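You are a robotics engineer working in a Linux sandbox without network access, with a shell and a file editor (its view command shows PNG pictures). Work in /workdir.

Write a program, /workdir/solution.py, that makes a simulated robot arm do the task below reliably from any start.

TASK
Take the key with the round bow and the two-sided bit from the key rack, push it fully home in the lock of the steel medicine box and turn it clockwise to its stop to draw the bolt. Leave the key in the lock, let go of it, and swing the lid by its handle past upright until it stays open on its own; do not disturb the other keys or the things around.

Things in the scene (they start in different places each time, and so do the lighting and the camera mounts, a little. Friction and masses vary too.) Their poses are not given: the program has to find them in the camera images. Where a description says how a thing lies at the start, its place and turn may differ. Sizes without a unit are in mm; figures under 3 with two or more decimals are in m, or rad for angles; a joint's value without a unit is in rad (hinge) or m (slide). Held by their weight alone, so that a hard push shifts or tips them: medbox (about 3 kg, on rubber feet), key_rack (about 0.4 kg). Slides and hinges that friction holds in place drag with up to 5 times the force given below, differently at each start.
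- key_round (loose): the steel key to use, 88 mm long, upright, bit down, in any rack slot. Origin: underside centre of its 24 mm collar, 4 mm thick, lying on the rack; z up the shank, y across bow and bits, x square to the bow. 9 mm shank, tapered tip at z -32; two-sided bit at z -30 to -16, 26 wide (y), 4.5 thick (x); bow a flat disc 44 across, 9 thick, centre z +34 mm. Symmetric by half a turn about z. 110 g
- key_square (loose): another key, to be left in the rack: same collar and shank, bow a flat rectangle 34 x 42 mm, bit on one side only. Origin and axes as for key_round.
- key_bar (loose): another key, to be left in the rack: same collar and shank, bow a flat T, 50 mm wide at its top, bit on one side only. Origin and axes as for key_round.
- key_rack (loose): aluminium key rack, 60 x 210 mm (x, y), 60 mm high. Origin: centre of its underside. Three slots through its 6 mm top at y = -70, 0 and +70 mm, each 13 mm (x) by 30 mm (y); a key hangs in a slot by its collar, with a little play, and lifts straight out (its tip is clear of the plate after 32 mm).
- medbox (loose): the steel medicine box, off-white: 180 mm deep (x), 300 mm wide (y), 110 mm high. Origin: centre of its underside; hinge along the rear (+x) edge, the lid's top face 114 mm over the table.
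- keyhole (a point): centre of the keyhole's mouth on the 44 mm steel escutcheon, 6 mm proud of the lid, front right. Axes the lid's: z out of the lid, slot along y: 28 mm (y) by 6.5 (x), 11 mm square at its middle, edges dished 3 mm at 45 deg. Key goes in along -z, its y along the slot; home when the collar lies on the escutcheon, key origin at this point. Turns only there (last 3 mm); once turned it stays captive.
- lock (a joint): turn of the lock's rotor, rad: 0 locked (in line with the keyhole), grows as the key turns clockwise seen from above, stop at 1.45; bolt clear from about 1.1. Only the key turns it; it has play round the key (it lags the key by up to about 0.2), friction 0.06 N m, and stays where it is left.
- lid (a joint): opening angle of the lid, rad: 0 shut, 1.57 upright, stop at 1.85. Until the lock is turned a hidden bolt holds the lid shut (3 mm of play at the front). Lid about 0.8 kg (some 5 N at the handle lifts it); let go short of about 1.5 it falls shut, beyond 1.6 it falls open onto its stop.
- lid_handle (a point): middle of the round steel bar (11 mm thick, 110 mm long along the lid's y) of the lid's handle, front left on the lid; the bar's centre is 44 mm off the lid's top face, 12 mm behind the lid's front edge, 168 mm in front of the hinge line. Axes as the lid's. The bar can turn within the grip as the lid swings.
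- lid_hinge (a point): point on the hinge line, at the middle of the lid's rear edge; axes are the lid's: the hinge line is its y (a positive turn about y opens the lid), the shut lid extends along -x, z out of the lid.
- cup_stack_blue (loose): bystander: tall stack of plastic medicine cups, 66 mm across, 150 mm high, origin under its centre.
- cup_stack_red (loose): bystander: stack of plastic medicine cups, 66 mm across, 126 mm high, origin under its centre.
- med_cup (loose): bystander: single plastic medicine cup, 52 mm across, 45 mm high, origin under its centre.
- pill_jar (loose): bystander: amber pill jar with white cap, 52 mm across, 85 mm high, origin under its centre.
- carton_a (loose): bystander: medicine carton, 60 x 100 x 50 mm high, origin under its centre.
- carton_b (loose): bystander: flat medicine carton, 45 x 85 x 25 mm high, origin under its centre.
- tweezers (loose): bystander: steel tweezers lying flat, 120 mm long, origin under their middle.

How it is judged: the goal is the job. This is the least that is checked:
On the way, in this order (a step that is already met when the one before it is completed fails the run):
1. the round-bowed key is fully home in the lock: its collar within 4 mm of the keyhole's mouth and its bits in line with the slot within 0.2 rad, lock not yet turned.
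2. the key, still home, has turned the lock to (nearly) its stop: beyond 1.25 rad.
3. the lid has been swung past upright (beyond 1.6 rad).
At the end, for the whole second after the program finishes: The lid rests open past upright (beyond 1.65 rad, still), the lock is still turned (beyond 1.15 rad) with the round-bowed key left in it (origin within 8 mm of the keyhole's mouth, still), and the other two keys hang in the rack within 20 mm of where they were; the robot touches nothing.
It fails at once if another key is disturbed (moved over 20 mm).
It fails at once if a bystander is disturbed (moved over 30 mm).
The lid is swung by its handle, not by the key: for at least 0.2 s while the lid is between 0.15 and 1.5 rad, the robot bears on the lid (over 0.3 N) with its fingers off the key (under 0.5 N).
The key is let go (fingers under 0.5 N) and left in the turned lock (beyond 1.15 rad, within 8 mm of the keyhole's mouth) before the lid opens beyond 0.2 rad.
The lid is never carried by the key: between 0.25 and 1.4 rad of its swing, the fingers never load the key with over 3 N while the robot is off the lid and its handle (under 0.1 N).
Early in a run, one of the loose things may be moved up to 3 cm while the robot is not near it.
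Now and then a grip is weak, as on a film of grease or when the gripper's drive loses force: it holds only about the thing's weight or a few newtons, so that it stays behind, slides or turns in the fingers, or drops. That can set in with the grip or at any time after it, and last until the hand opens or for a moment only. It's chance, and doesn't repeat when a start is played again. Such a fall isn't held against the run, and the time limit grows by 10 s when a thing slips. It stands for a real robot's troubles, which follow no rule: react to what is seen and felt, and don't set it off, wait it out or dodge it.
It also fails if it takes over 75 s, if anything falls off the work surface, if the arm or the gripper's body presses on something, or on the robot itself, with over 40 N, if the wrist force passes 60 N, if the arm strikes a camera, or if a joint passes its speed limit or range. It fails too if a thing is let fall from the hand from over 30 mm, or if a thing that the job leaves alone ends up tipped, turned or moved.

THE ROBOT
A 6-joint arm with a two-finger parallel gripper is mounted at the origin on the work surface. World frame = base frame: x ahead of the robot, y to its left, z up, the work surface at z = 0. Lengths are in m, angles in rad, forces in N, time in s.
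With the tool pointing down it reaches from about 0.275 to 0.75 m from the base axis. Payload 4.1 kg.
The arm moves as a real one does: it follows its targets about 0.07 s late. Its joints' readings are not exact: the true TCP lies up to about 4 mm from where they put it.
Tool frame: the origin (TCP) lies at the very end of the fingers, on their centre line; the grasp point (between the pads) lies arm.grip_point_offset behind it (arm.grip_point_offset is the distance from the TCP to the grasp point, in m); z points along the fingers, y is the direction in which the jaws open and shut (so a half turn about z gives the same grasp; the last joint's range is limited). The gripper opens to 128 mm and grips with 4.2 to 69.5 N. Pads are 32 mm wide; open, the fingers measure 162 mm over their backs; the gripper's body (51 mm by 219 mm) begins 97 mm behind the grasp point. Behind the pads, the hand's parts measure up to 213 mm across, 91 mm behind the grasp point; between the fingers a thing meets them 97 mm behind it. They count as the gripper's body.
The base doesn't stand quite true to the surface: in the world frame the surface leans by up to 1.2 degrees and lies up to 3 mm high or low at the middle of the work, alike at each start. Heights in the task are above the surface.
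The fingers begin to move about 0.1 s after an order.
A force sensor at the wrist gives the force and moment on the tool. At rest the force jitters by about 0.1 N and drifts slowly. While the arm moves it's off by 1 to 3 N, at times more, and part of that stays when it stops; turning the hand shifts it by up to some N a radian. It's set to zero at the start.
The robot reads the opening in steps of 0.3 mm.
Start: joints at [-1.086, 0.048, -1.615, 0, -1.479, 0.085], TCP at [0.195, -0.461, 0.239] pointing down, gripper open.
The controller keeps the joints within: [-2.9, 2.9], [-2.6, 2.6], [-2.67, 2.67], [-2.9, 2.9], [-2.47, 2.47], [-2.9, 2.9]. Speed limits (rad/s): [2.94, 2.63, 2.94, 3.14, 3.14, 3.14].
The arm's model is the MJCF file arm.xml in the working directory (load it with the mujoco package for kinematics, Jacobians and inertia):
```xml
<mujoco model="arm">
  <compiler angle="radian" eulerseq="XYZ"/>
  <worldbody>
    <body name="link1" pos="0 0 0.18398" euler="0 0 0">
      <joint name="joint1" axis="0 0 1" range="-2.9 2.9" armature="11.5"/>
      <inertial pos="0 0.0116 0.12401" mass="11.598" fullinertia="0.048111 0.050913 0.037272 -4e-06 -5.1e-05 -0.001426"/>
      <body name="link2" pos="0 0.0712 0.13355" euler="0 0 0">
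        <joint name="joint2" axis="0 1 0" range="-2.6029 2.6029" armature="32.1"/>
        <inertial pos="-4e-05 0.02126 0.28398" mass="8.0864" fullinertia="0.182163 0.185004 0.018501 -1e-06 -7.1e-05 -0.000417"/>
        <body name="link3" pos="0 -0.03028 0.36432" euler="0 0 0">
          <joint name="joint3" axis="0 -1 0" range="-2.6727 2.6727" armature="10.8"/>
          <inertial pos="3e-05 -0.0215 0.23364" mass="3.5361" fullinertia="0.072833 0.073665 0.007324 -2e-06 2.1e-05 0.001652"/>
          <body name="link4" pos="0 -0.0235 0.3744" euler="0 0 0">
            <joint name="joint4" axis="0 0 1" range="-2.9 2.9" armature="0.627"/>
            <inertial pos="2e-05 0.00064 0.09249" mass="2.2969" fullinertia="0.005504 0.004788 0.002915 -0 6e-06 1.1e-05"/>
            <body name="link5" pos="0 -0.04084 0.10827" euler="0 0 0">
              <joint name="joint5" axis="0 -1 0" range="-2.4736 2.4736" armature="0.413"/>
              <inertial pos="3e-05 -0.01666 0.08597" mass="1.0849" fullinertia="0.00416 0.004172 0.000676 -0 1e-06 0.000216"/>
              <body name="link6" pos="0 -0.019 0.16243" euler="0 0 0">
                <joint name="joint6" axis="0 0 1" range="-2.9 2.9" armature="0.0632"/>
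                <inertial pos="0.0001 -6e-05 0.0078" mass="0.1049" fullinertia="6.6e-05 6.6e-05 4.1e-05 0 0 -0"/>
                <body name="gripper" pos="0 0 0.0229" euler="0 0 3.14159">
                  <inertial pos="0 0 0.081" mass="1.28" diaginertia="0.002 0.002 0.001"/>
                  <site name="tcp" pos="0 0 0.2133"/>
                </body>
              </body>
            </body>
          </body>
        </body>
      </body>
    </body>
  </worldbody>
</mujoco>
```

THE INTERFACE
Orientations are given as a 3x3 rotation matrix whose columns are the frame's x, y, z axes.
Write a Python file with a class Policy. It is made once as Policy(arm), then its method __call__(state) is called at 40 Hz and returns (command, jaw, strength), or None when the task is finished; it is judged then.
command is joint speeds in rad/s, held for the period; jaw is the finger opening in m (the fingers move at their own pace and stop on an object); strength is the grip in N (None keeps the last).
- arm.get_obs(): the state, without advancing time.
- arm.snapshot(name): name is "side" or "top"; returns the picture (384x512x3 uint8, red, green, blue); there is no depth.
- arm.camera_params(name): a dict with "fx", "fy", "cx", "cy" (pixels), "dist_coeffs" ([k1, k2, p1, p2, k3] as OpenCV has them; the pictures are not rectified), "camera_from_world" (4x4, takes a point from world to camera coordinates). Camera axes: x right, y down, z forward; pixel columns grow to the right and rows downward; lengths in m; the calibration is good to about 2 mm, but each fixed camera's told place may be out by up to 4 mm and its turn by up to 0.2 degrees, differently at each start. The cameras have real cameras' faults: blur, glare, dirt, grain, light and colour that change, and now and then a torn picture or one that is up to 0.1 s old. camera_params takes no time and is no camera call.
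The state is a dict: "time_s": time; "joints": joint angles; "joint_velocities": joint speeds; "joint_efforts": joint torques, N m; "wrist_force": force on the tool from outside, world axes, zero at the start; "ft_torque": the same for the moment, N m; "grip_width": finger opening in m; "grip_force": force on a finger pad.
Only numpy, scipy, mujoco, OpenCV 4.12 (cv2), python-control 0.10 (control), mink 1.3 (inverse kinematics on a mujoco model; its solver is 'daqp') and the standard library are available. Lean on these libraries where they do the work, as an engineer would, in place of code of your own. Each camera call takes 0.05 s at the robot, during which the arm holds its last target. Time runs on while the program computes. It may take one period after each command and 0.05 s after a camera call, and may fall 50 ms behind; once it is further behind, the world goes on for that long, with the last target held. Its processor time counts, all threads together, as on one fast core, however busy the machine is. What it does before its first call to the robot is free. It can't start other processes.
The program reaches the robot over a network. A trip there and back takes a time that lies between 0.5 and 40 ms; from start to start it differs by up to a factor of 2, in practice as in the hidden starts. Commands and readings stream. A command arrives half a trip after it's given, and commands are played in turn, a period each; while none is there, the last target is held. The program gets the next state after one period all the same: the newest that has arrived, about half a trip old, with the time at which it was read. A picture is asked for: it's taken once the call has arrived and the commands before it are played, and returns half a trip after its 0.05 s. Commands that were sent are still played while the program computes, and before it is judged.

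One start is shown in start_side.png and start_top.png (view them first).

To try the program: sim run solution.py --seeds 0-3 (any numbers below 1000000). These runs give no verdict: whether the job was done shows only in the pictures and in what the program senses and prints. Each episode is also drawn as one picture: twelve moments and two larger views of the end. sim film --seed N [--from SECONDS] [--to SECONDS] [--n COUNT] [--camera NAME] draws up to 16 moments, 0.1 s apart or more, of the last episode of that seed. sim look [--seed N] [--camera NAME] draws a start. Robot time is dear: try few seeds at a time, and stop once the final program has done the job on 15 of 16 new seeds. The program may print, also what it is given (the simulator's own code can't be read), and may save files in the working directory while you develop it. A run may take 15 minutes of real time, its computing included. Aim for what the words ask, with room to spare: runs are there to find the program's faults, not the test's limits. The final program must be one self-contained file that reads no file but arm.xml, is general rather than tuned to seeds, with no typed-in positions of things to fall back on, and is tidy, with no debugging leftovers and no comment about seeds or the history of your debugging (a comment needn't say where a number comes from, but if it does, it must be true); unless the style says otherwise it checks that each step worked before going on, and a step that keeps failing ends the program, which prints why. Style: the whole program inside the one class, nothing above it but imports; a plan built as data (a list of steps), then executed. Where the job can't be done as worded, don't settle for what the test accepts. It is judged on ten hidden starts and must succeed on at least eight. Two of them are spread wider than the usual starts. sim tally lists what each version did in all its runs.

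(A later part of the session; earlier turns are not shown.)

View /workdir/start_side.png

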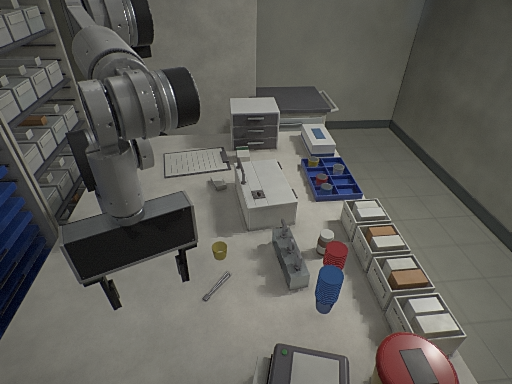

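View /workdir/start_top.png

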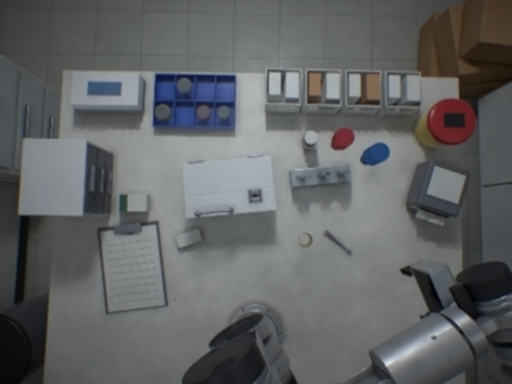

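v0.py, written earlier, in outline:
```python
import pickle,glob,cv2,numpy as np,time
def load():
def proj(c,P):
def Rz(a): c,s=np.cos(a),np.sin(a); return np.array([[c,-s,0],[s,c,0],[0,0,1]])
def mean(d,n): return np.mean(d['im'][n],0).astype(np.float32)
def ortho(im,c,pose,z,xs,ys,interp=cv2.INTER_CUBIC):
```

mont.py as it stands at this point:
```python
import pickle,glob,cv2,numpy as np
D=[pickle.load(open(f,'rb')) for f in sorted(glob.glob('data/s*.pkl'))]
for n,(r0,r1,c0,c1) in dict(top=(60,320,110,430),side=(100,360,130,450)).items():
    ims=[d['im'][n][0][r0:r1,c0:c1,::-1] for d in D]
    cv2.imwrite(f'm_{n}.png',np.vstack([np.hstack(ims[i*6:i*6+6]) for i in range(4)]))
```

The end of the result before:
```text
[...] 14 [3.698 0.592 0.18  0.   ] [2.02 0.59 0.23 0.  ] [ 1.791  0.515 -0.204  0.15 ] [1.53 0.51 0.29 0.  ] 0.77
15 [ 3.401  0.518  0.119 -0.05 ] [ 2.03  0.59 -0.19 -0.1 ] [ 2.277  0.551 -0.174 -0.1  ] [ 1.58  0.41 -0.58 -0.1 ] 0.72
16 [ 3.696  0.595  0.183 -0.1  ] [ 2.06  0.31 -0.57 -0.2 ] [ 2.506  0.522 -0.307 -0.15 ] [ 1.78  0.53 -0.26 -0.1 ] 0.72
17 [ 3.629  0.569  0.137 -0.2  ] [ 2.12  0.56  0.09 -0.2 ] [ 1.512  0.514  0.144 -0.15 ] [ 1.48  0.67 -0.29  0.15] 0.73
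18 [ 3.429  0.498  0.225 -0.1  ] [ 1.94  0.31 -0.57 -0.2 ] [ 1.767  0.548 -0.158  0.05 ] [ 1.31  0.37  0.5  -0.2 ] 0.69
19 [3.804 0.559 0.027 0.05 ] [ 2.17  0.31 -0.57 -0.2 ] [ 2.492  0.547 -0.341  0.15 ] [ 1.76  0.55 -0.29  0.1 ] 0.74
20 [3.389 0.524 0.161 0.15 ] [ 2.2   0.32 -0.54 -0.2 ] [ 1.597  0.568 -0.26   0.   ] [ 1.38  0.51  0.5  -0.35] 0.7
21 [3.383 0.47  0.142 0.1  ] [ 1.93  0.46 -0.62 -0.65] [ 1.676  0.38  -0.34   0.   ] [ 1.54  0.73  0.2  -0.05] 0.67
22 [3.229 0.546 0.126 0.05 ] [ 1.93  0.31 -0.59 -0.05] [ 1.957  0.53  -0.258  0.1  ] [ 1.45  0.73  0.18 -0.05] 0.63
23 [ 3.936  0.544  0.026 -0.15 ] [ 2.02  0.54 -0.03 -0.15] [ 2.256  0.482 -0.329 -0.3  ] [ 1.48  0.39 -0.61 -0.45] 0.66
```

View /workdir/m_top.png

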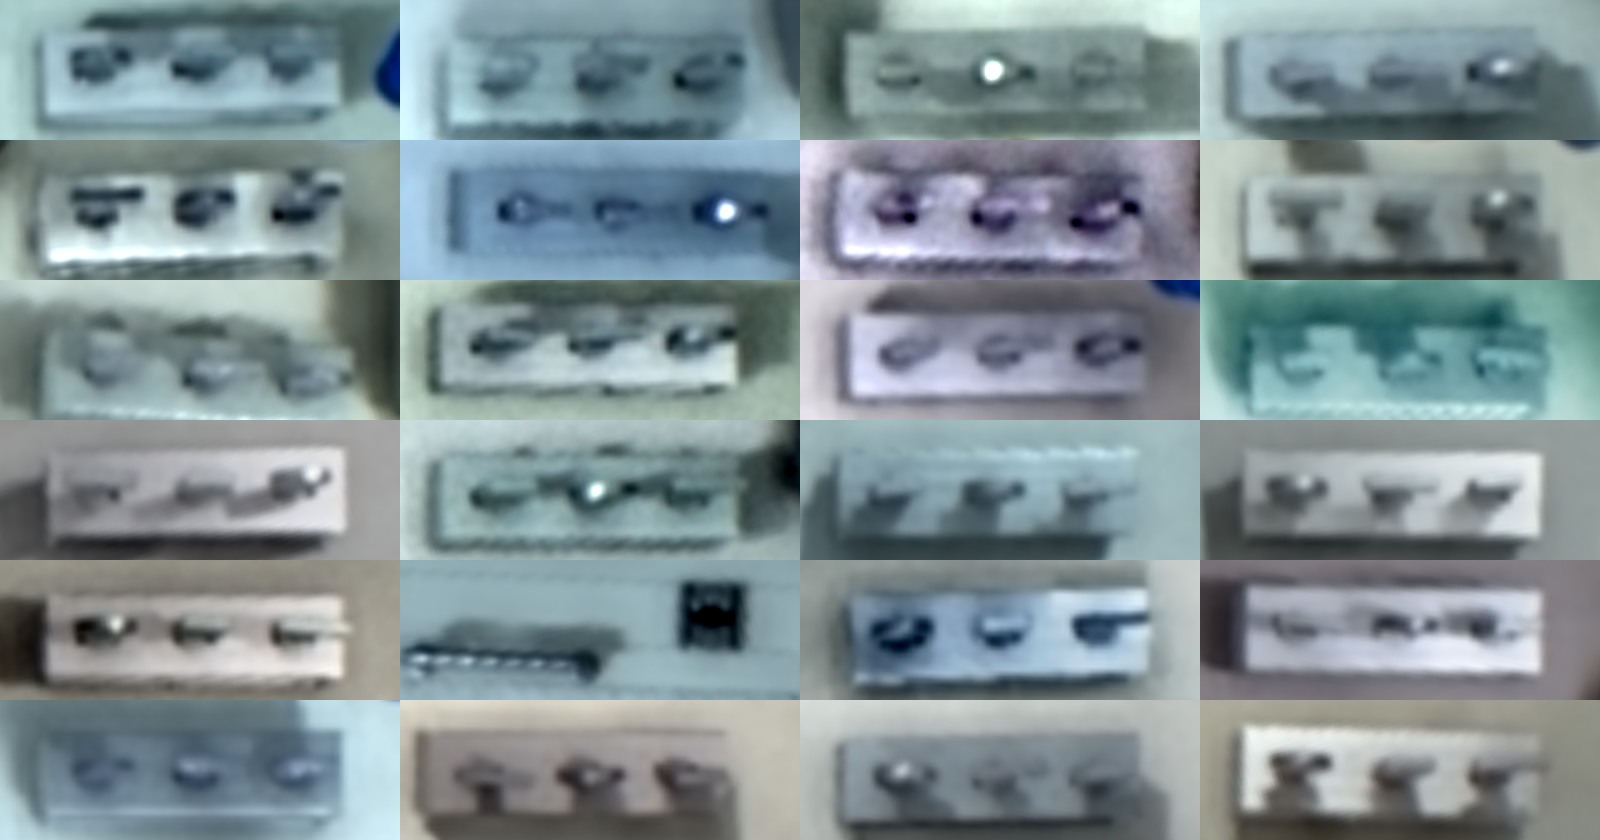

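```bash
cd /workdir; cat > v2.py <<'E'
from v0 import *
def cuboid(c,half,z0,z1,eye):
    """visible edges"""
    segs=[]; cx,cy=c; hx,hy=half
    K=[(cx+hx,cy+hy),(cx-hx,cy+hy),(cx-hx,cy-hy),(cx+hx,cy-hy)]
    vis=[eye[1]>cy+hy+.03,eye[0]<cx-hx-.03,eye[1]<cy-hy-.03,eye[0]>cx+hx+.03]
    for i in range(4):
        a,b=K[i],K[(i+1)%4]; segs.append(((*a,z1),(*b,z1),1))
        if z0 is not None:
            if vis[i]: segs.append(((*a,z0),(*b,z0),.5))
            if vis[i] or vis[i-1]: segs.append(((*a,z0),(*a,z1),.7))
    return segs
def model(kind,eye):
    if kind=='box': return cuboid((0,0),(.09,.15),.004,.114,eye)+[(a,b,1.5) for a,b,_ in cuboid((-.042,-.085),(.022,.022),None,.119,eye)]
    return cuboid((0,0),(.03,.105),0,.06,eye)
def grads(im):
    g=np.log(im.mean(2)+10); return np.dstack([cv2.Scharr(g,-1,1,0),cv2.Scharr(g,-1,0,1)])/32
def place(P,poses):
    c,s=np.cos(poses[:,2:3]),np.sin(poses[:,2:3])
    return np.stack([poses[:,:1]+c*P[:,0]-s*P[:,1],poses[:,1:2]+s*P[:,0]+c*P[:,1],0*c+P[:,2]],-1)
def fit(G,cam,kind,pose,span=(.012,.012,.1)):
    T=cam['camera_from_world']; eye=Rz(pose[2]).T@(-T[:3,:3].T@T[:3,3]-[pose[0],pose[1],0])
    P=[];W=[];Dn=[]
    for a,b,w in model(kind,eye):
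        a,b=np.array(a),np.array(b); L=np.linalg.norm(b-a); n=max(1,round(L/.04))
        t=np.linspace(.004/L,1-.004/L,n*6)[:,None]; P.append(a+t*(b-a)); W+= [w]*n; Dn+=[(b-a)/L]*(n*6)
    P=np.vstack(P); W=np.array(W); pose=np.array(pose)
    t=proj(cam,place(P+np.array(Dn)*.001,pose[None])[0])-proj(cam,place(P,pose[None])[0]); t/=np.linalg.norm(t,axis=1)[:,None]
    nrm=t[:,::-1]*[1,-1]
    def score(poses):
        uv=proj(cam,place(P,poses)).astype('f4'); g=cv2.remap(G,uv[...,0],uv[...,1],cv2.INTER_CUBIC)
        e=np.abs((g*nrm).sum(-1).reshape(len(poses),-1,6).mean(2))
        return (e/(e+.03))@W/W.sum()
    span=np.array(span)
    for n in (9,5,5,5):
        g=np.stack(np.meshgrid(*[np.linspace(-1,1,n)]*3),-1).reshape(-1,3)*span+pose
        s=score(g); pose=g[s.argmax()]; span=span*2/(n-1)*.8
    return pose,s.max()
if __name__=='__main__':
    D=load(); co=pickle.load(open('coarse.pkl','rb')); co[17]=(co[17][0],(.55,-.23,-.3)); out=[]
    np.set_printoptions(precision=1,suppress=True,linewidth=200)
    for k,d in enumerate(D):
        o={}; t=time.time()
        for kind,p in zip(('box','rack'),co[k]):
            for n in('top','side'):
                o[kind,n]=fit(grads(mean(d,n)),d['cam'][n],kind,p,(.012,.012,.1) if n=='top' else (.012,.02,.1))
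        print(k,*[f"{kind} {o[kind,'top'][1]:.2f} {o[kind,'side'][1]:.2f} {(o[kind,'side'][0]-o[kind,'top'][0])*1000}".ljust(40) for kind in('box','rack')],round(time.time()-t,2)); out.append(o)
    pickle.dump(out,open('fine.pkl','wb'))
    A=[]
    for n,z in(('top',.12),('top',.158),('side',.12),('side',.158)):
        a=0
        for d,o in zip(D,out):
            i=ortho(mean(d,n).mean(2),d['cam'][n],o['box',n][0],z,-np.arange(-240,241)*.0005,-np.arange(-360,361)*.0005); a=a+i/np.median(i)
        A.append(np.clip(a/len(D)*200,0,255).astype('u1'))
    cv2.imwrite('z.png',np.vstack([np.hstack(A[:2]),np.hstack(A[2:])]))
    ims=[]
    for d,o in zip(D,out):
        n='side'; p=o['rack',n][0]; c=proj(d['cam'][n],np.array([p[0],p[1],.075])).astype(int)
        i=mean(d,n)[c[1]-48:c[1]+48,c[0]-28:c[0]+28]; i=cv2.resize(i,None,fx=4.3,fy=4.3,interpolation=cv2.INTER_CUBIC); ims.append(np.clip((i-i.mean())/i.std()*50+140,0,255)[...,::-1].astype('u1'))
    cv2.imwrite(f'm_side.png',np.vstack([np.hstack(ims[i*8:i*8+8]) for i in range(3)]))
E
python v2.py
```

View /workdir/z.png

View /workdir/m_side.png

```text
0 box 0.64 0.78 [-6.  -1.9  0.8]           rack 0.64 0.70 [-4.5 -7.2 11.2]          0.18
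1 box 0.62 0.67 [  5.1 -14.7 -32.2]        rack 0.66 0.76 [  2.8 -16.7  24.8]       0.17
2 box 0.64 0.78 [-3.7  6.4  8. ]           rack 0.70 0.89 [-1.2 -1.6 10. ]          0.12
3 box 0.70 0.78 [  1.4  -4.4 -20. ]        rack 0.70 0.84 [-0.9  1.9 -8. ]          0.16
4 box 0.70 0.72 [-4.  -5.5 30.2]           rack 0.59 0.70 [  5.3  -3.  -66.6]       0.16
5 box 0.65 0.64 [ 1.4 -1.5 -5.6]           rack 0.59 0.79 [ 4.1 -6.   8.4]          0.17
6 box 0.57 0.71 [ 5.4  1.4 11. ]           rack 0.57 0.64 [  6.4   2.5 -16. ]       0.16
7 box 0.70 0.78 [  1.8   4.4 -11. ]        rack 0.74 0.78 [ -1.5  -3.3 -19.4]       0.19
8 box 0.65 0.66 [ -2.1 -11.5 -31.8]        rack 0.63 0.64 [-10.6  10.8 -50. ]       0.18
9 box 0.64 0.80 [-13.4   5.3  21.4]        rack 0.69 0.75 [-6.4 -4.   2.8]          0.19
10 box 0.74 0.82 [-5.2  9.7 19.4]           rack 0.68 0.73 [ -0.7  -1.3 -22.4]       0.18
11 box 0.45 0.74 [3.6 3.8 4. ]              rack 0.34 0.78 [  2.3   2.1 -25. ]       0.15
12 box 0.71 0.79 [-5.4  8.  16.2]           rack 0.79 0.78 [ 0.8  0.8 -8.4]          0.19
13 box 0.65 0.78 [-4.9  5.5 12.4]           rack 0.62 0.88 [-9.9 -1.7 -3.6]          0.18
14 box 0.68 0.81 [ 1.1 -9.2 17.2]           rack 0.63 0.86 [ -1.2  -6.7 -21. ]       0.21
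15 box 0.70 0.68 [ 0.1 -8.7 18.6]           rack 0.82 0.83 [ -1.7  -1.7 -31.8]       0.19
16 box 0.65 0.82 [-3.1  6.3 37.2]           rack 0.73 0.83 [ 3.9 -0.3 -6. ]          0.18
17 box 0.67 0.80 [-0.7  1.  33. ]           rack 0.51 0.67 [ -6.7  27.6 -63. ]       0.22
18 box 0.69 0.72 [0.6 6.5 0. ]              rack 0.60 0.74 [  0.5   2.7 -30.6]       0.17
19 box 0.68 0.73 [-2.8 -8.  -7.6]           rack 0.82 0.80 [-0.8 -6.3 -6.4]          0.21
20 box 0.62 0.74 [-3.  -4.9  6. ]           rack 0.51 0.75 [-0.9 -2.2 -7. ]          0.2
21 box 0.68 0.75 [-4.2 -8.8 -1.6]           rack 0.67 0.75 [ -5.8 -12.3 -10. ]       0.16
22 box 0.68 0.71 [-1.6  6.7 14. ]           rack 0.70 0.80 [-3.2  0.5 -1.6]          0.19
23 box 0.76 0.84 [-4.3 -4.6 -4. ]           rack 0.73 0.79 [-7.4 -5.2 11.8]          0.17
```

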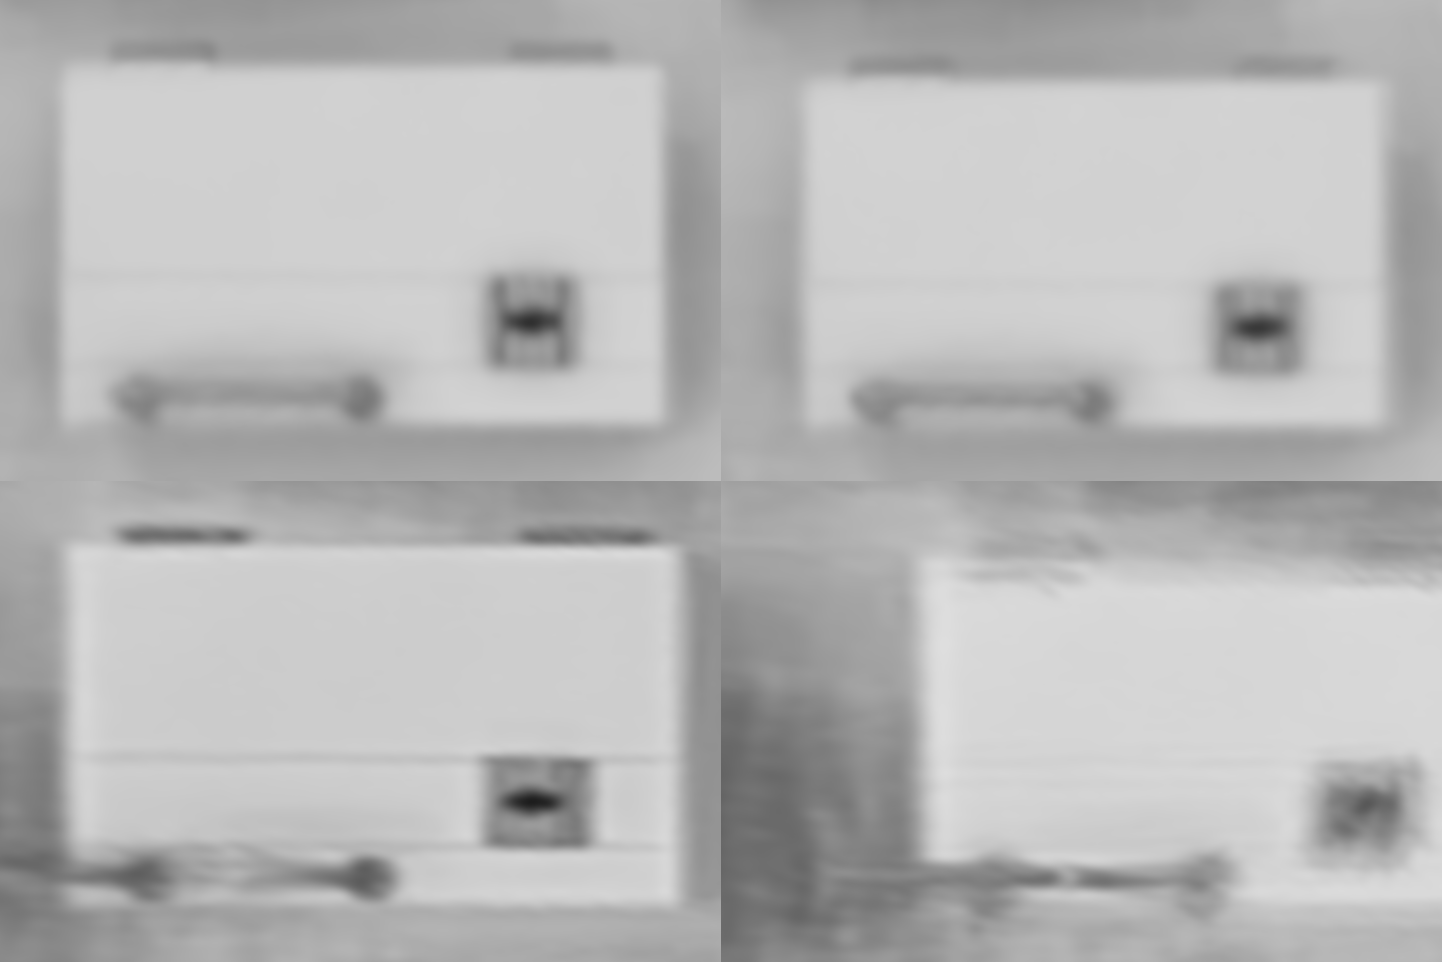

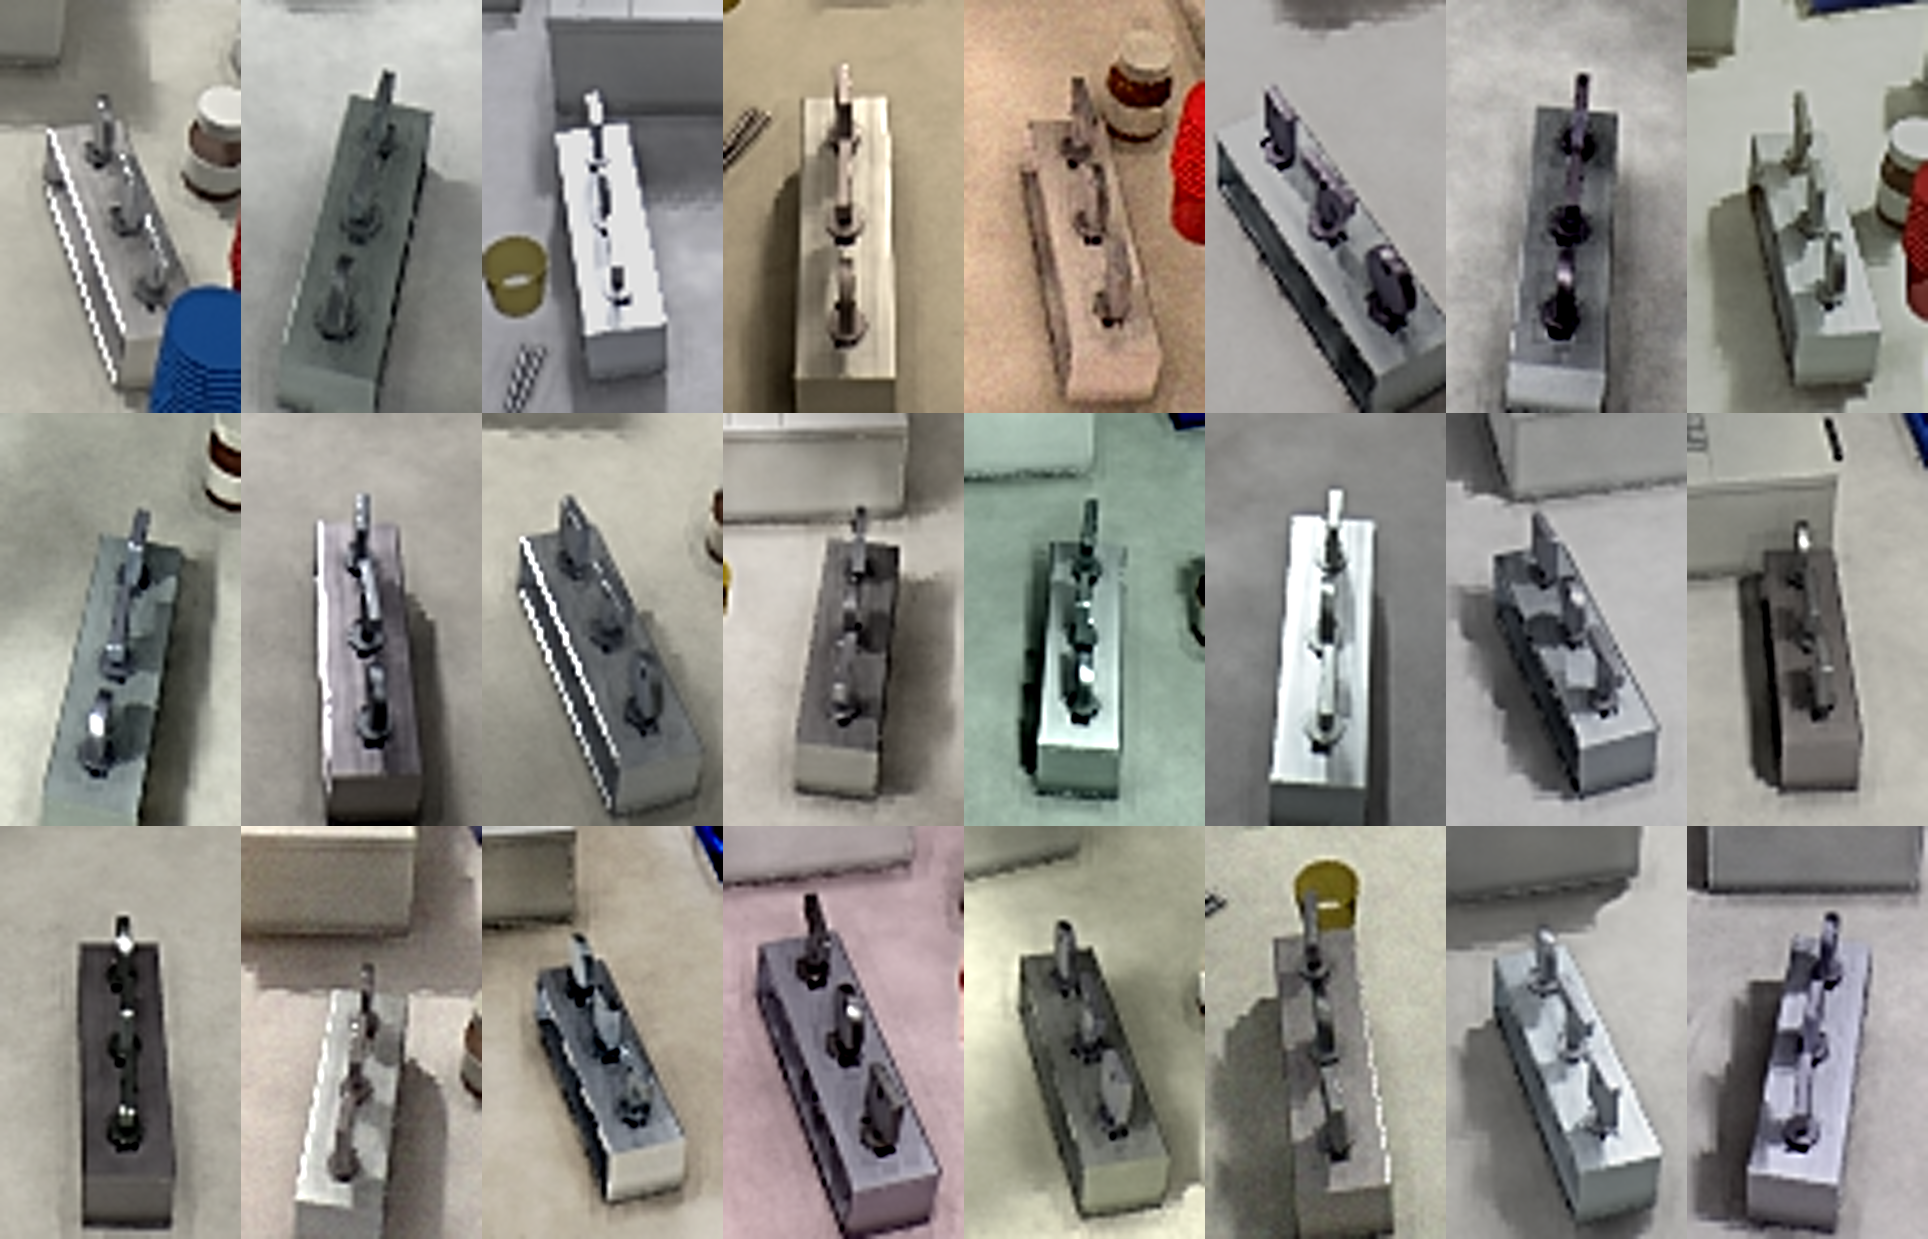

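```bash
cd /workdir; cat > p_head.py <<'E'
import cv2
import mink
import mujoco
import numpy as np
from scipy.spatial.transform import Rotation


class Policy:
    """Unlocks the medicine box with the round-bowed key and opens its lid."""

    class Failed(Exception):
        """A step did not have its intended effect."""

    DT = 0.025
    CAMERAS = ("top", "side")
    UP = np.array([0.0, 0.0, 1.0])

    # Shapes, each in its own frame: (depth, width, height of the top face).
    SIZE = {"box": (0.180, 0.300, 0.114), "rack": (0.060, 0.210, 0.060)}
    SLOTS = (-0.070, 0.0, 0.070)
    KEYHOLE = np.array([-0.038, -0.085, 0.120])
    HANDLE = np.array([-0.078, 0.055, 0.158])
    HINGE = np.array([0.090, 0.055, 0.114])
    BOW_RADIUS, BOW_TOP, KEY_TIP = 0.022, 0.056, 0.032

E
cat > p_vis.py <<'E'
    # ---------------------------------------------------------------- vision

    @staticmethod
    def turn(yaw, pitch=0.0):
        return Rotation.from_euler("ZY", [yaw, pitch]).as_matrix()

    def place(self, pose, points):
        """World positions of points given in the frame of a thing at (x, y, yaw)."""
        return np.asarray(points) @ self.turn(pose[2]).T + [pose[0], pose[1], 0.0]

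    def eye(self, name):
        return np.linalg.inv(self.cameras[name]["camera_from_world"])[:3, 3]

    def project(self, name, points):
        cam = self.cameras[name]
        p = points @ cam["camera_from_world"][:3, :3].T + cam["camera_from_world"][:3, 3]
        x, y = p[..., 0] / p[..., 2], p[..., 1] / p[..., 2]
        k1, k2, p1, p2, k3 = cam["dist_coeffs"]
        r = x * x + y * y
        radial = 1 + r * (k1 + r * (k2 + r * k3))
        u = x * radial + 2 * p1 * x * y + p2 * (r + 2 * x * x)
        v = y * radial + 2 * p2 * x * y + p1 * (r + 2 * y * y)
        return np.stack([cam["fx"] * u + cam["cx"], cam["fy"] * v + cam["cy"]], -1).astype(np.float32)

    def photograph(self, count=4):
        """Log brightness per camera; the median of several frames drops grain and torn frames."""
        pictures = {}
        for name in self.CAMERAS:
            frames = [cv2.cvtColor(self.arm.snapshot(name), cv2.COLOR_RGB2GRAY) for _ in range(count)]
            pictures[name] = np.log(np.median(frames, axis=0).astype(np.float32) + 10)
        return pictures

    def candidates(self, pictures, kind, count):
        """Rough poses all over the workspace, scored by outline, details and plain areas."""
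        depth, width, height = self.SIZE[kind]
        cell, half, middle = 0.005, 110, np.array([0.5, 0.0, height])
        axis = np.arange(-half, half + 1) * cell
        grid = np.stack(np.meshgrid(axis, axis, [0.0], indexing="ij"), -1)[:, :, 0]
        views = [cv2.remap(pictures[n], self.project(n, grid + middle), None, cv2.INTER_LINEAR)
                 for n in self.CAMERAS]
        # Patches as (x, y, depth, width, weight): positive where busy, negative where plain.
        if kind == "box":
            patches = [(*self.KEYHOLE[:2], 0.044, 0.044, 1.0), (*self.HANDLE[:2], 0.02, 0.11, 0.7),
                       (0.03, 0.0, 0.09, 0.27, -2.0)]
        else:
            patches = [(0.0, y, 0.024, 0.03, 0.4) for y in self.SLOTS]
            patches += [(s * 0.055, 0.0, 0.025, 0.21, -0.7) for s in (-1, 1)]
            patches += [(0.0, s * 0.13, 0.06, 0.025, -0.2) for s in (-1, 1)]

        def mean_at(image, x, y, size_x, size_y):
            mean = cv2.blur(image, (round(size_y / cell) | 1, round(size_x / cell) | 1))
            return np.roll(np.maximum(mean, 0), (-round(x / cell), -round(y / cell)), (0, 1))

        best, best_yaw = np.full(grid.shape[:2], -9.0, np.float32), np.zeros(grid.shape[:2])
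        for yaw in np.arange(-0.9, 0.91, 0.06):
            warp, score = cv2.getRotationMatrix2D((half, half), -np.degrees(yaw), 1), 0
            for weight, view in zip((1.0, 0.6), views):
                view = cv2.warpAffine(view, warp, view.shape)
                dx, dy = cv2.Sobel(view, -1, 0, 1) / 8, cv2.Sobel(view, -1, 1, 0) / 8
                busy = 1 - 0.035 / (cv2.magnitude(dx, dy) + 0.035)
                dx, dy = abs(cv2.blur(dx, (5, 1))), abs(cv2.blur(dy, (1, 5)))
                dx, dy = dx / (dx + dy + 0.018), dy / (dx + dy + 0.018)
                ends = [mean_at(dx, s * depth / 2, 0, 0, width - 0.01) for s in (-1, 1)]
                sides = [mean_at(dy, 0, s * width / 2, depth - 0.01, 0) for s in (-1, 1)]
                score += weight * (np.sqrt(ends[0] * ends[1]) + np.sqrt(sides[0] * sides[1])
                                   + sum(p[4] * mean_at(busy, *p[:4]) for p in patches))
            score = cv2.warpAffine(score, warp, score.shape, flags=cv2.WARP_INVERSE_MAP | cv2.INTER_LINEAR)
            best_yaw[score > best] = yaw
            best = np.maximum(best, score)
        world = grid + middle
        reach = np.hypot(world[..., 0], world[..., 1])
        best[(reach < 0.28) | (reach > 0.80) | (world[..., 0] < 0.2)] = -9
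        if kind == "rack":
            local = (world - self.place(self.pose["box"], [0, 0, 0])) @ self.turn(self.pose["box"][2])
            best[(abs(local[..., 0]) < 0.12) & (abs(local[..., 1]) < 0.2)] = -9
        found = []
        for _ in range(count):
            index = np.unravel_index(best.argmax(), best.shape)
            found.append((best[index], np.array([*world[index][:2], best_yaw[index]])))
            best[np.linalg.norm(grid - grid[index], axis=-1) < 0.025] = -9
        return found

    def edges(self, kind, eye):
        """Edges (from, to, weight) of a thing that show to an eye given in its frame."""
        depth, width, height = self.SIZE[kind]
        signs = np.array([[1, 1, 0], [-1, 1, 0], [-1, -1, 0], [1, -1, 0]])
        foot = signs * [depth / 2, width / 2, 0] + self.UP * (0.004 if kind == "box" else 0.0)
        top = signs * [depth / 2, width / 2, 0] + self.UP * height
        facing = np.array([eye[1] - width / 2, -eye[0] - depth / 2,
                           -eye[1] - width / 2, eye[0] - depth / 2]) > 0.03
        edges = [(top[i - 1], top[i], 1.0) for i in range(4)]
        edges += [(foot[i], foot[(i + 1) % 4], 0.5) for i in range(4) if facing[i]]
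        edges += [(foot[i], top[i], 0.7) for i in range(4) if facing[i] or facing[i - 1]]
        if kind == "box":
            plate = self.KEYHOLE + signs * 0.022
            edges += [(plate[i - 1], plate[i], 2.0) for i in range(4)]
        return edges

    def edge_scores(self, picture, name, kind, pose, offsets):
        """How well a thing's edges match a picture, for each small offset from a pose."""
        eye = (self.eye(name) - self.place(pose, [0, 0, 0])) @ self.turn(pose[2])
        points, along, weights = [], [], []
        for a, b, weight in self.edges(kind, eye):
            length = np.linalg.norm(b - a)
            pieces = max(1, round(length / 0.05))
            points += list(np.linspace(a + (b - a) * 0.004 / length, b - (b - a) * 0.004 / length, 6 * pieces))
            along += [(b - a) * 0.001 / length] * (6 * pieces)
            weights += [weight * (1.5 if kind == "rack" and pieces == 1 else 1.0)] * pieces
        points = np.array(points)
        pixels = self.project(name, self.place(pose, points))
        tangent = self.project(name, self.place(pose, points + along)) - pixels
        tangent /= np.linalg.norm(tangent, axis=1, keepdims=True)
        slope = np.array([self.project(name, self.place(pose + d, points)) - pixels
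                          for d in np.eye(3) * 0.005]) / 0.005
        samples = pixels + np.tensordot(offsets.astype(np.float32), slope, 1)
        du, dv = (cv2.remap(cv2.Scharr(picture, -1, *order) / 32, samples, None, cv2.INTER_LINEAR)
                  for order in ((1, 0), (0, 1)))
        contrast = abs((du * tangent[:, 1] - dv * tangent[:, 0]).reshape(len(offsets), -1, 6).mean(2))
        return contrast / (contrast + 0.03) @ weights / sum(weights)

    def refine(self, pictures, kind, pose, span=0.012):
        """Fits a pose to both pictures. The cameras share the yaw but may disagree a little on place."""
        def cube(step, count, yaw_step, yaw_count):
            shift, yaw = np.arange(-count, count + 1) * step, np.arange(-yaw_count, yaw_count + 1) * yaw_step
            return np.stack(np.meshgrid(yaw, shift, shift, indexing="ij"), -1)[..., [1, 2, 0]]

        def scores(name, about, offsets):
            flat = self.edge_scores(pictures[name], name, kind, about, offsets.reshape(-1, 3))
            return flat.reshape(len(offsets), -1)

        # A camera's error lies across its line of sight, which makes a slanted view vague in depth.
        spread = {}
        for name in self.CAMERAS:
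            ray = self.place(pose, self.UP * self.SIZE[kind][2]) - self.eye(name)
            spread[name] = 0.003 ** 2 * (np.eye(2) + np.outer(ray[:2], ray[:2]) / ray[2] ** 2)
        gap_weight = np.linalg.inv(spread["top"] + spread["side"])
        fits = {name: np.array(pose) for name in self.CAMERAS}
        for offsets in (cube(0.003, round(span / 0.003), 0.025, 4), cube(0.0008, 4, 0.006, 4)):
            top, side = (scores(name, fits[name], offsets) for name in self.CAMERAS)
            shifts = offsets[0].reshape(-1, 3)[:, :2]
            gap = (fits["top"][:2] + shifts)[:, None] - (fits["side"][:2] + shifts)[None]
            total = top[:, :, None] + side[:, None, :] - 0.008 * ((gap @ gap_weight) * gap).sum(-1)
            k, i, j = np.unravel_index(total.argmax(), total.shape)
            fits["top"] += offsets[k].reshape(-1, 3)[i]
            fits["side"] += offsets[k].reshape(-1, 3)[j]
        fused = fits["top"].copy()
        fused[:2] += spread["top"] @ gap_weight @ (fits["side"] - fits["top"])[:2]
        return total.max() / 2, fused, fits

    def find(self, pictures, kind):
        """The best match of a thing anywhere in the workspace."""
        results = [(rough, *self.refine(pictures, kind, pose))
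                   for rough, pose in self.candidates(pictures, kind, 2 if kind == "box" else 8)]
        return max(results, key=lambda r: r[0] + 3 * r[1])[1:]

E
cat p_head.py p_vis.py > vt.py; cat > t1.py <<'E'
from vt import *
import pickle,glob,time
np.set_printoptions(precision=1,suppress=True,linewidth=200)
class A:
    def __init__(s,d): s.d=d; s.i=0
    def snapshot(s,n): s.i+=1; l=s.d['im'][n]; return l[s.i%len(l)]
def mk(f):
    d=pickle.load(open(f,'rb')); p=Policy.__new__(Policy); p.arm=A(d); p.cameras=d['cam']; p.pose={}; return p,p.photograph()
if __name__=='__main__':
  ims=[]
  for f in sorted(glob.glob('data/s*.pkl')):
    p,pic=mk(f); t=time.process_time(); s=f
    for kind in('box','rack'):
        res=sorted([(r,*p.refine(pic,kind,po)) for r,po in p.candidates(pic,kind,2 if kind=='box' else 8)],key=lambda r:-r[0]-3*r[1])
        r=res[0]; p.pose[kind]=r[2]; o=[x for x in res if np.linalg.norm(x[2][:2]-r[2][:2])>.012]
        s+=f" | {r[0]:.2f} {r[1]:.2f} {r[2]*1000} {(r[3]['side']-r[3]['top'])[:2]*1000}".ljust(55)+(f" next {o[0][0]:.2f} {o[0][1]:.2f}" if o else ' '*15)
    print(s,round(time.process_time()-t,2))
    row=[]
    for n in p.CAMERAS:
        c=p.project(n,p.place(r[3][n],[0,0,.06])).astype(int); im=np.exp(pic[n]); o=c-45; im=cv2.resize(cv2.getRectSubPix(im,(91,91),c.astype(float)),None,fx=2.6,fy=2.6,interpolation=cv2.INTER_CUBIC)
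        im=cv2.cvtColor(np.clip((im-im.mean())/im.std()*50+130,0,255).astype('u1'),cv2.COLOR_GRAY2BGR)
        for a,b,w in p.edges('rack',np.zeros(3))[:4]:
            u=(p.project(n,p.place(r[3][n],a))-o+.5)*2.6-.5; cv2.circle(im,u.round().astype(int),2,(0,0,255),-1)
        row.append(im)
    ims.append(np.hstack(row))
  ims=ims[-24:]
  cv2.imwrite('z.png',np.vstack([np.hstack(ims[i*4:i*4+4]) for i in range(6)]))
E
OMP_NUM_THREADS=1 python t1.py
```

View /workdir/z.png

```text
data/s000.pkl | 3.30 0.68 [ 581.5  150.9 -205. ] [-4.4 -2.2]                        | 2.13 0.67 [ 626.2 -255.1   19. ] [-3.  -6.8]         next 1.83 0.55 0.61
data/s001.pkl | 3.46 0.62 [524.1  79.2 149. ] [ 4.4 -7.4]            next 2.71 0.56 | 1.67 0.67 [ 524.3 -389.9 -455. ] [  2.2 -11.2]       next 1.66 0.63 0.58
data/s002.pkl | 3.59 0.69 [ 484.2  150.8 -155. ] [0.  1.6]                          | 2.06 0.77 [ 403.4 -177.    25. ] [-0.8 -1.6]         next 2.07 0.60 0.46
data/s003.pkl | 3.88 0.73 [566.1 108.6  31. ] [0.6 0. ]                             | 1.96 0.74 [ 406.3 -380.8 -132. ] [0.2 0. ]           next 1.62 0.65 0.39
data/s004.pkl | 3.37 0.71 [ 506.1  197.9 -174. ] [-2.2 -0.8]                        | 1.83 0.61 [ 625.  -324.3  -75. ] [ 3.8 -2.8]         next 1.87 0.56 0.58
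data/s005.pkl | 3.45 0.63 [570.6  98.4 170. ] [0.8 0.8]                             | 2.12 0.66 [ 507.8 -377.7  288. ] [ 3.8 -4.6]         next 1.86 0.51 0.58
data/s006.pkl | 3.14 0.62 [ 558.8  154.4 -101. ] [3.8 1.6]           next 2.33 0.51 | 1.90 0.56 [ 508.1 -360.  -224. ] [ 6.  -3.8]         next 1.83 0.54 0.59
data/s007.pkl | 3.71 0.72 [ 564.   202.2 -145. ] [1.6 4.6]                          | 2.14 0.75 [ 620.5 -232.2 -106. ] [-1.4 -3. ]         next 1.92 0.60 0.56
data/s008.pkl | 3.12 0.64 [515.2  69.2  97. ] [ 0. -6.]              next 2.35 0.48 | 1.61 0.60 [ 550.8 -405.4 -387. ] [ 6.8 -6.6]         next 1.73 0.56 0.55
data/s009.pkl | 3.63 0.70 [ 560.4  198.  -107. ] [-7.4  3. ]         next 2.61 0.56 | 2.09 0.67 [ 501.3 -331.5 -104. ] [-6.  -2.2]         next 1.59 0.59 0.56
data/s010.pkl | 3.75 0.75 [ 504.6  182.1 -158. ] [-4.   8.2]                        | 1.83 0.67 [ 569.1 -308.4  161. ] [2.2 0.8]           next 1.66 0.64 0.55
data/s011.pkl | 2.57 0.58 [503.8 118.7 -72. ] [3.8 3. ]              next 2.23 0.51 | 1.93 0.59 [ 364.9  456.9 -110. ] [3.  3.2]           next 1.63 0.55 0.54
data/s012.pkl | 3.70 0.72 [ 558.4  208.6 -132. ] [-6.8  1.4]         next 2.62 0.61 | 2.58 0.77 [ 553.  -210.8 -269. ] [0. 0.]             next 2.16 0.67 0.56
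data/s013.pkl | 3.61 0.70 [585.6 255.  -89. ] [-3.8  5.2]                           | 2.57 0.72 [ 494.4 -373.2 -234. ] [-4.6 -1.4]         next 1.92 0.64 0.56
data/s014.pkl | 3.95 0.72 [588.3 181.2  25. ] [ 1.6 -9. ]                           | 2.13 0.71 [ 513.7 -201.   161. ] [ 0.2 -5.2]         next 1.82 0.67 0.56
data/s015.pkl | 3.34 0.66 [517.8 117.7 -50. ] [ 0.8 -6.6]                           | 2.51 0.79 [ 551.9 -172.5  -89. ] [-0.6 -0.8]         next 2.13 0.71 0.55
data/s016.pkl | 3.80 0.72 [592.5 187.6 -73. ] [1.4 4.4]              next 2.84 0.65 | 2.78 0.77 [ 521.5 -308.1 -132. ] [3. 0.]             next 2.03 0.68 0.55
data/s017.pkl | 3.83 0.72 [ 568.   136.4 -205. ] [0. 0.]                            | 1.72 0.57 [335.8 458.3 160. ] [-6.8 -3.6]            next 1.78 0.54 0.56
data/s018.pkl | 3.45 0.70 [497.6 230.2 -95. ] [0. 6.]                               | 1.89 0.64 [ 548.  -159.5   94. ] [0.8 3.8]           next 1.56 0.59 0.56
data/s019.pkl | 3.84 0.69 [555.3  23.4  72. ] [-0.8 -6. ]                           | 2.69 0.79 [ 549.8 -344.6  139. ] [-0.8 -4.4]         next 2.12 0.65 0.58
data/s020.pkl | 3.39 0.69 [524.4 161.8 133. ] [ 0.  -5.2]                           | 1.80 0.61 [ 570.8 -258.1   12. ] [-5.2 -3.8]         next 1.77 0.59 0.57
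data/s021.pkl | 3.49 0.70 [467.5 141.8 101. ] [-3.8 -5.2]                           | 1.94 0.65 [ 376.2 -333.1   16. ] [-6.  -9.2]         next 1.80 0.67 0.54
data/s022.pkl | 3.17 0.67 [542.7 127.1  56. ] [-3.  -0.8]                           | 2.07 0.74 [ 527.9 -259.3  114. ] [-2.2 -3.8]         next 1.69 0.67 0.57
data/s023.pkl | 4.08 0.78 [ 544.9   24.9 -161. ] [-3.8 -3.8]                        | 2.46 0.74 [ 480.9 -331.  -312. ] [-3.8 -0.8]         next 1.94 0.66 0.58
```

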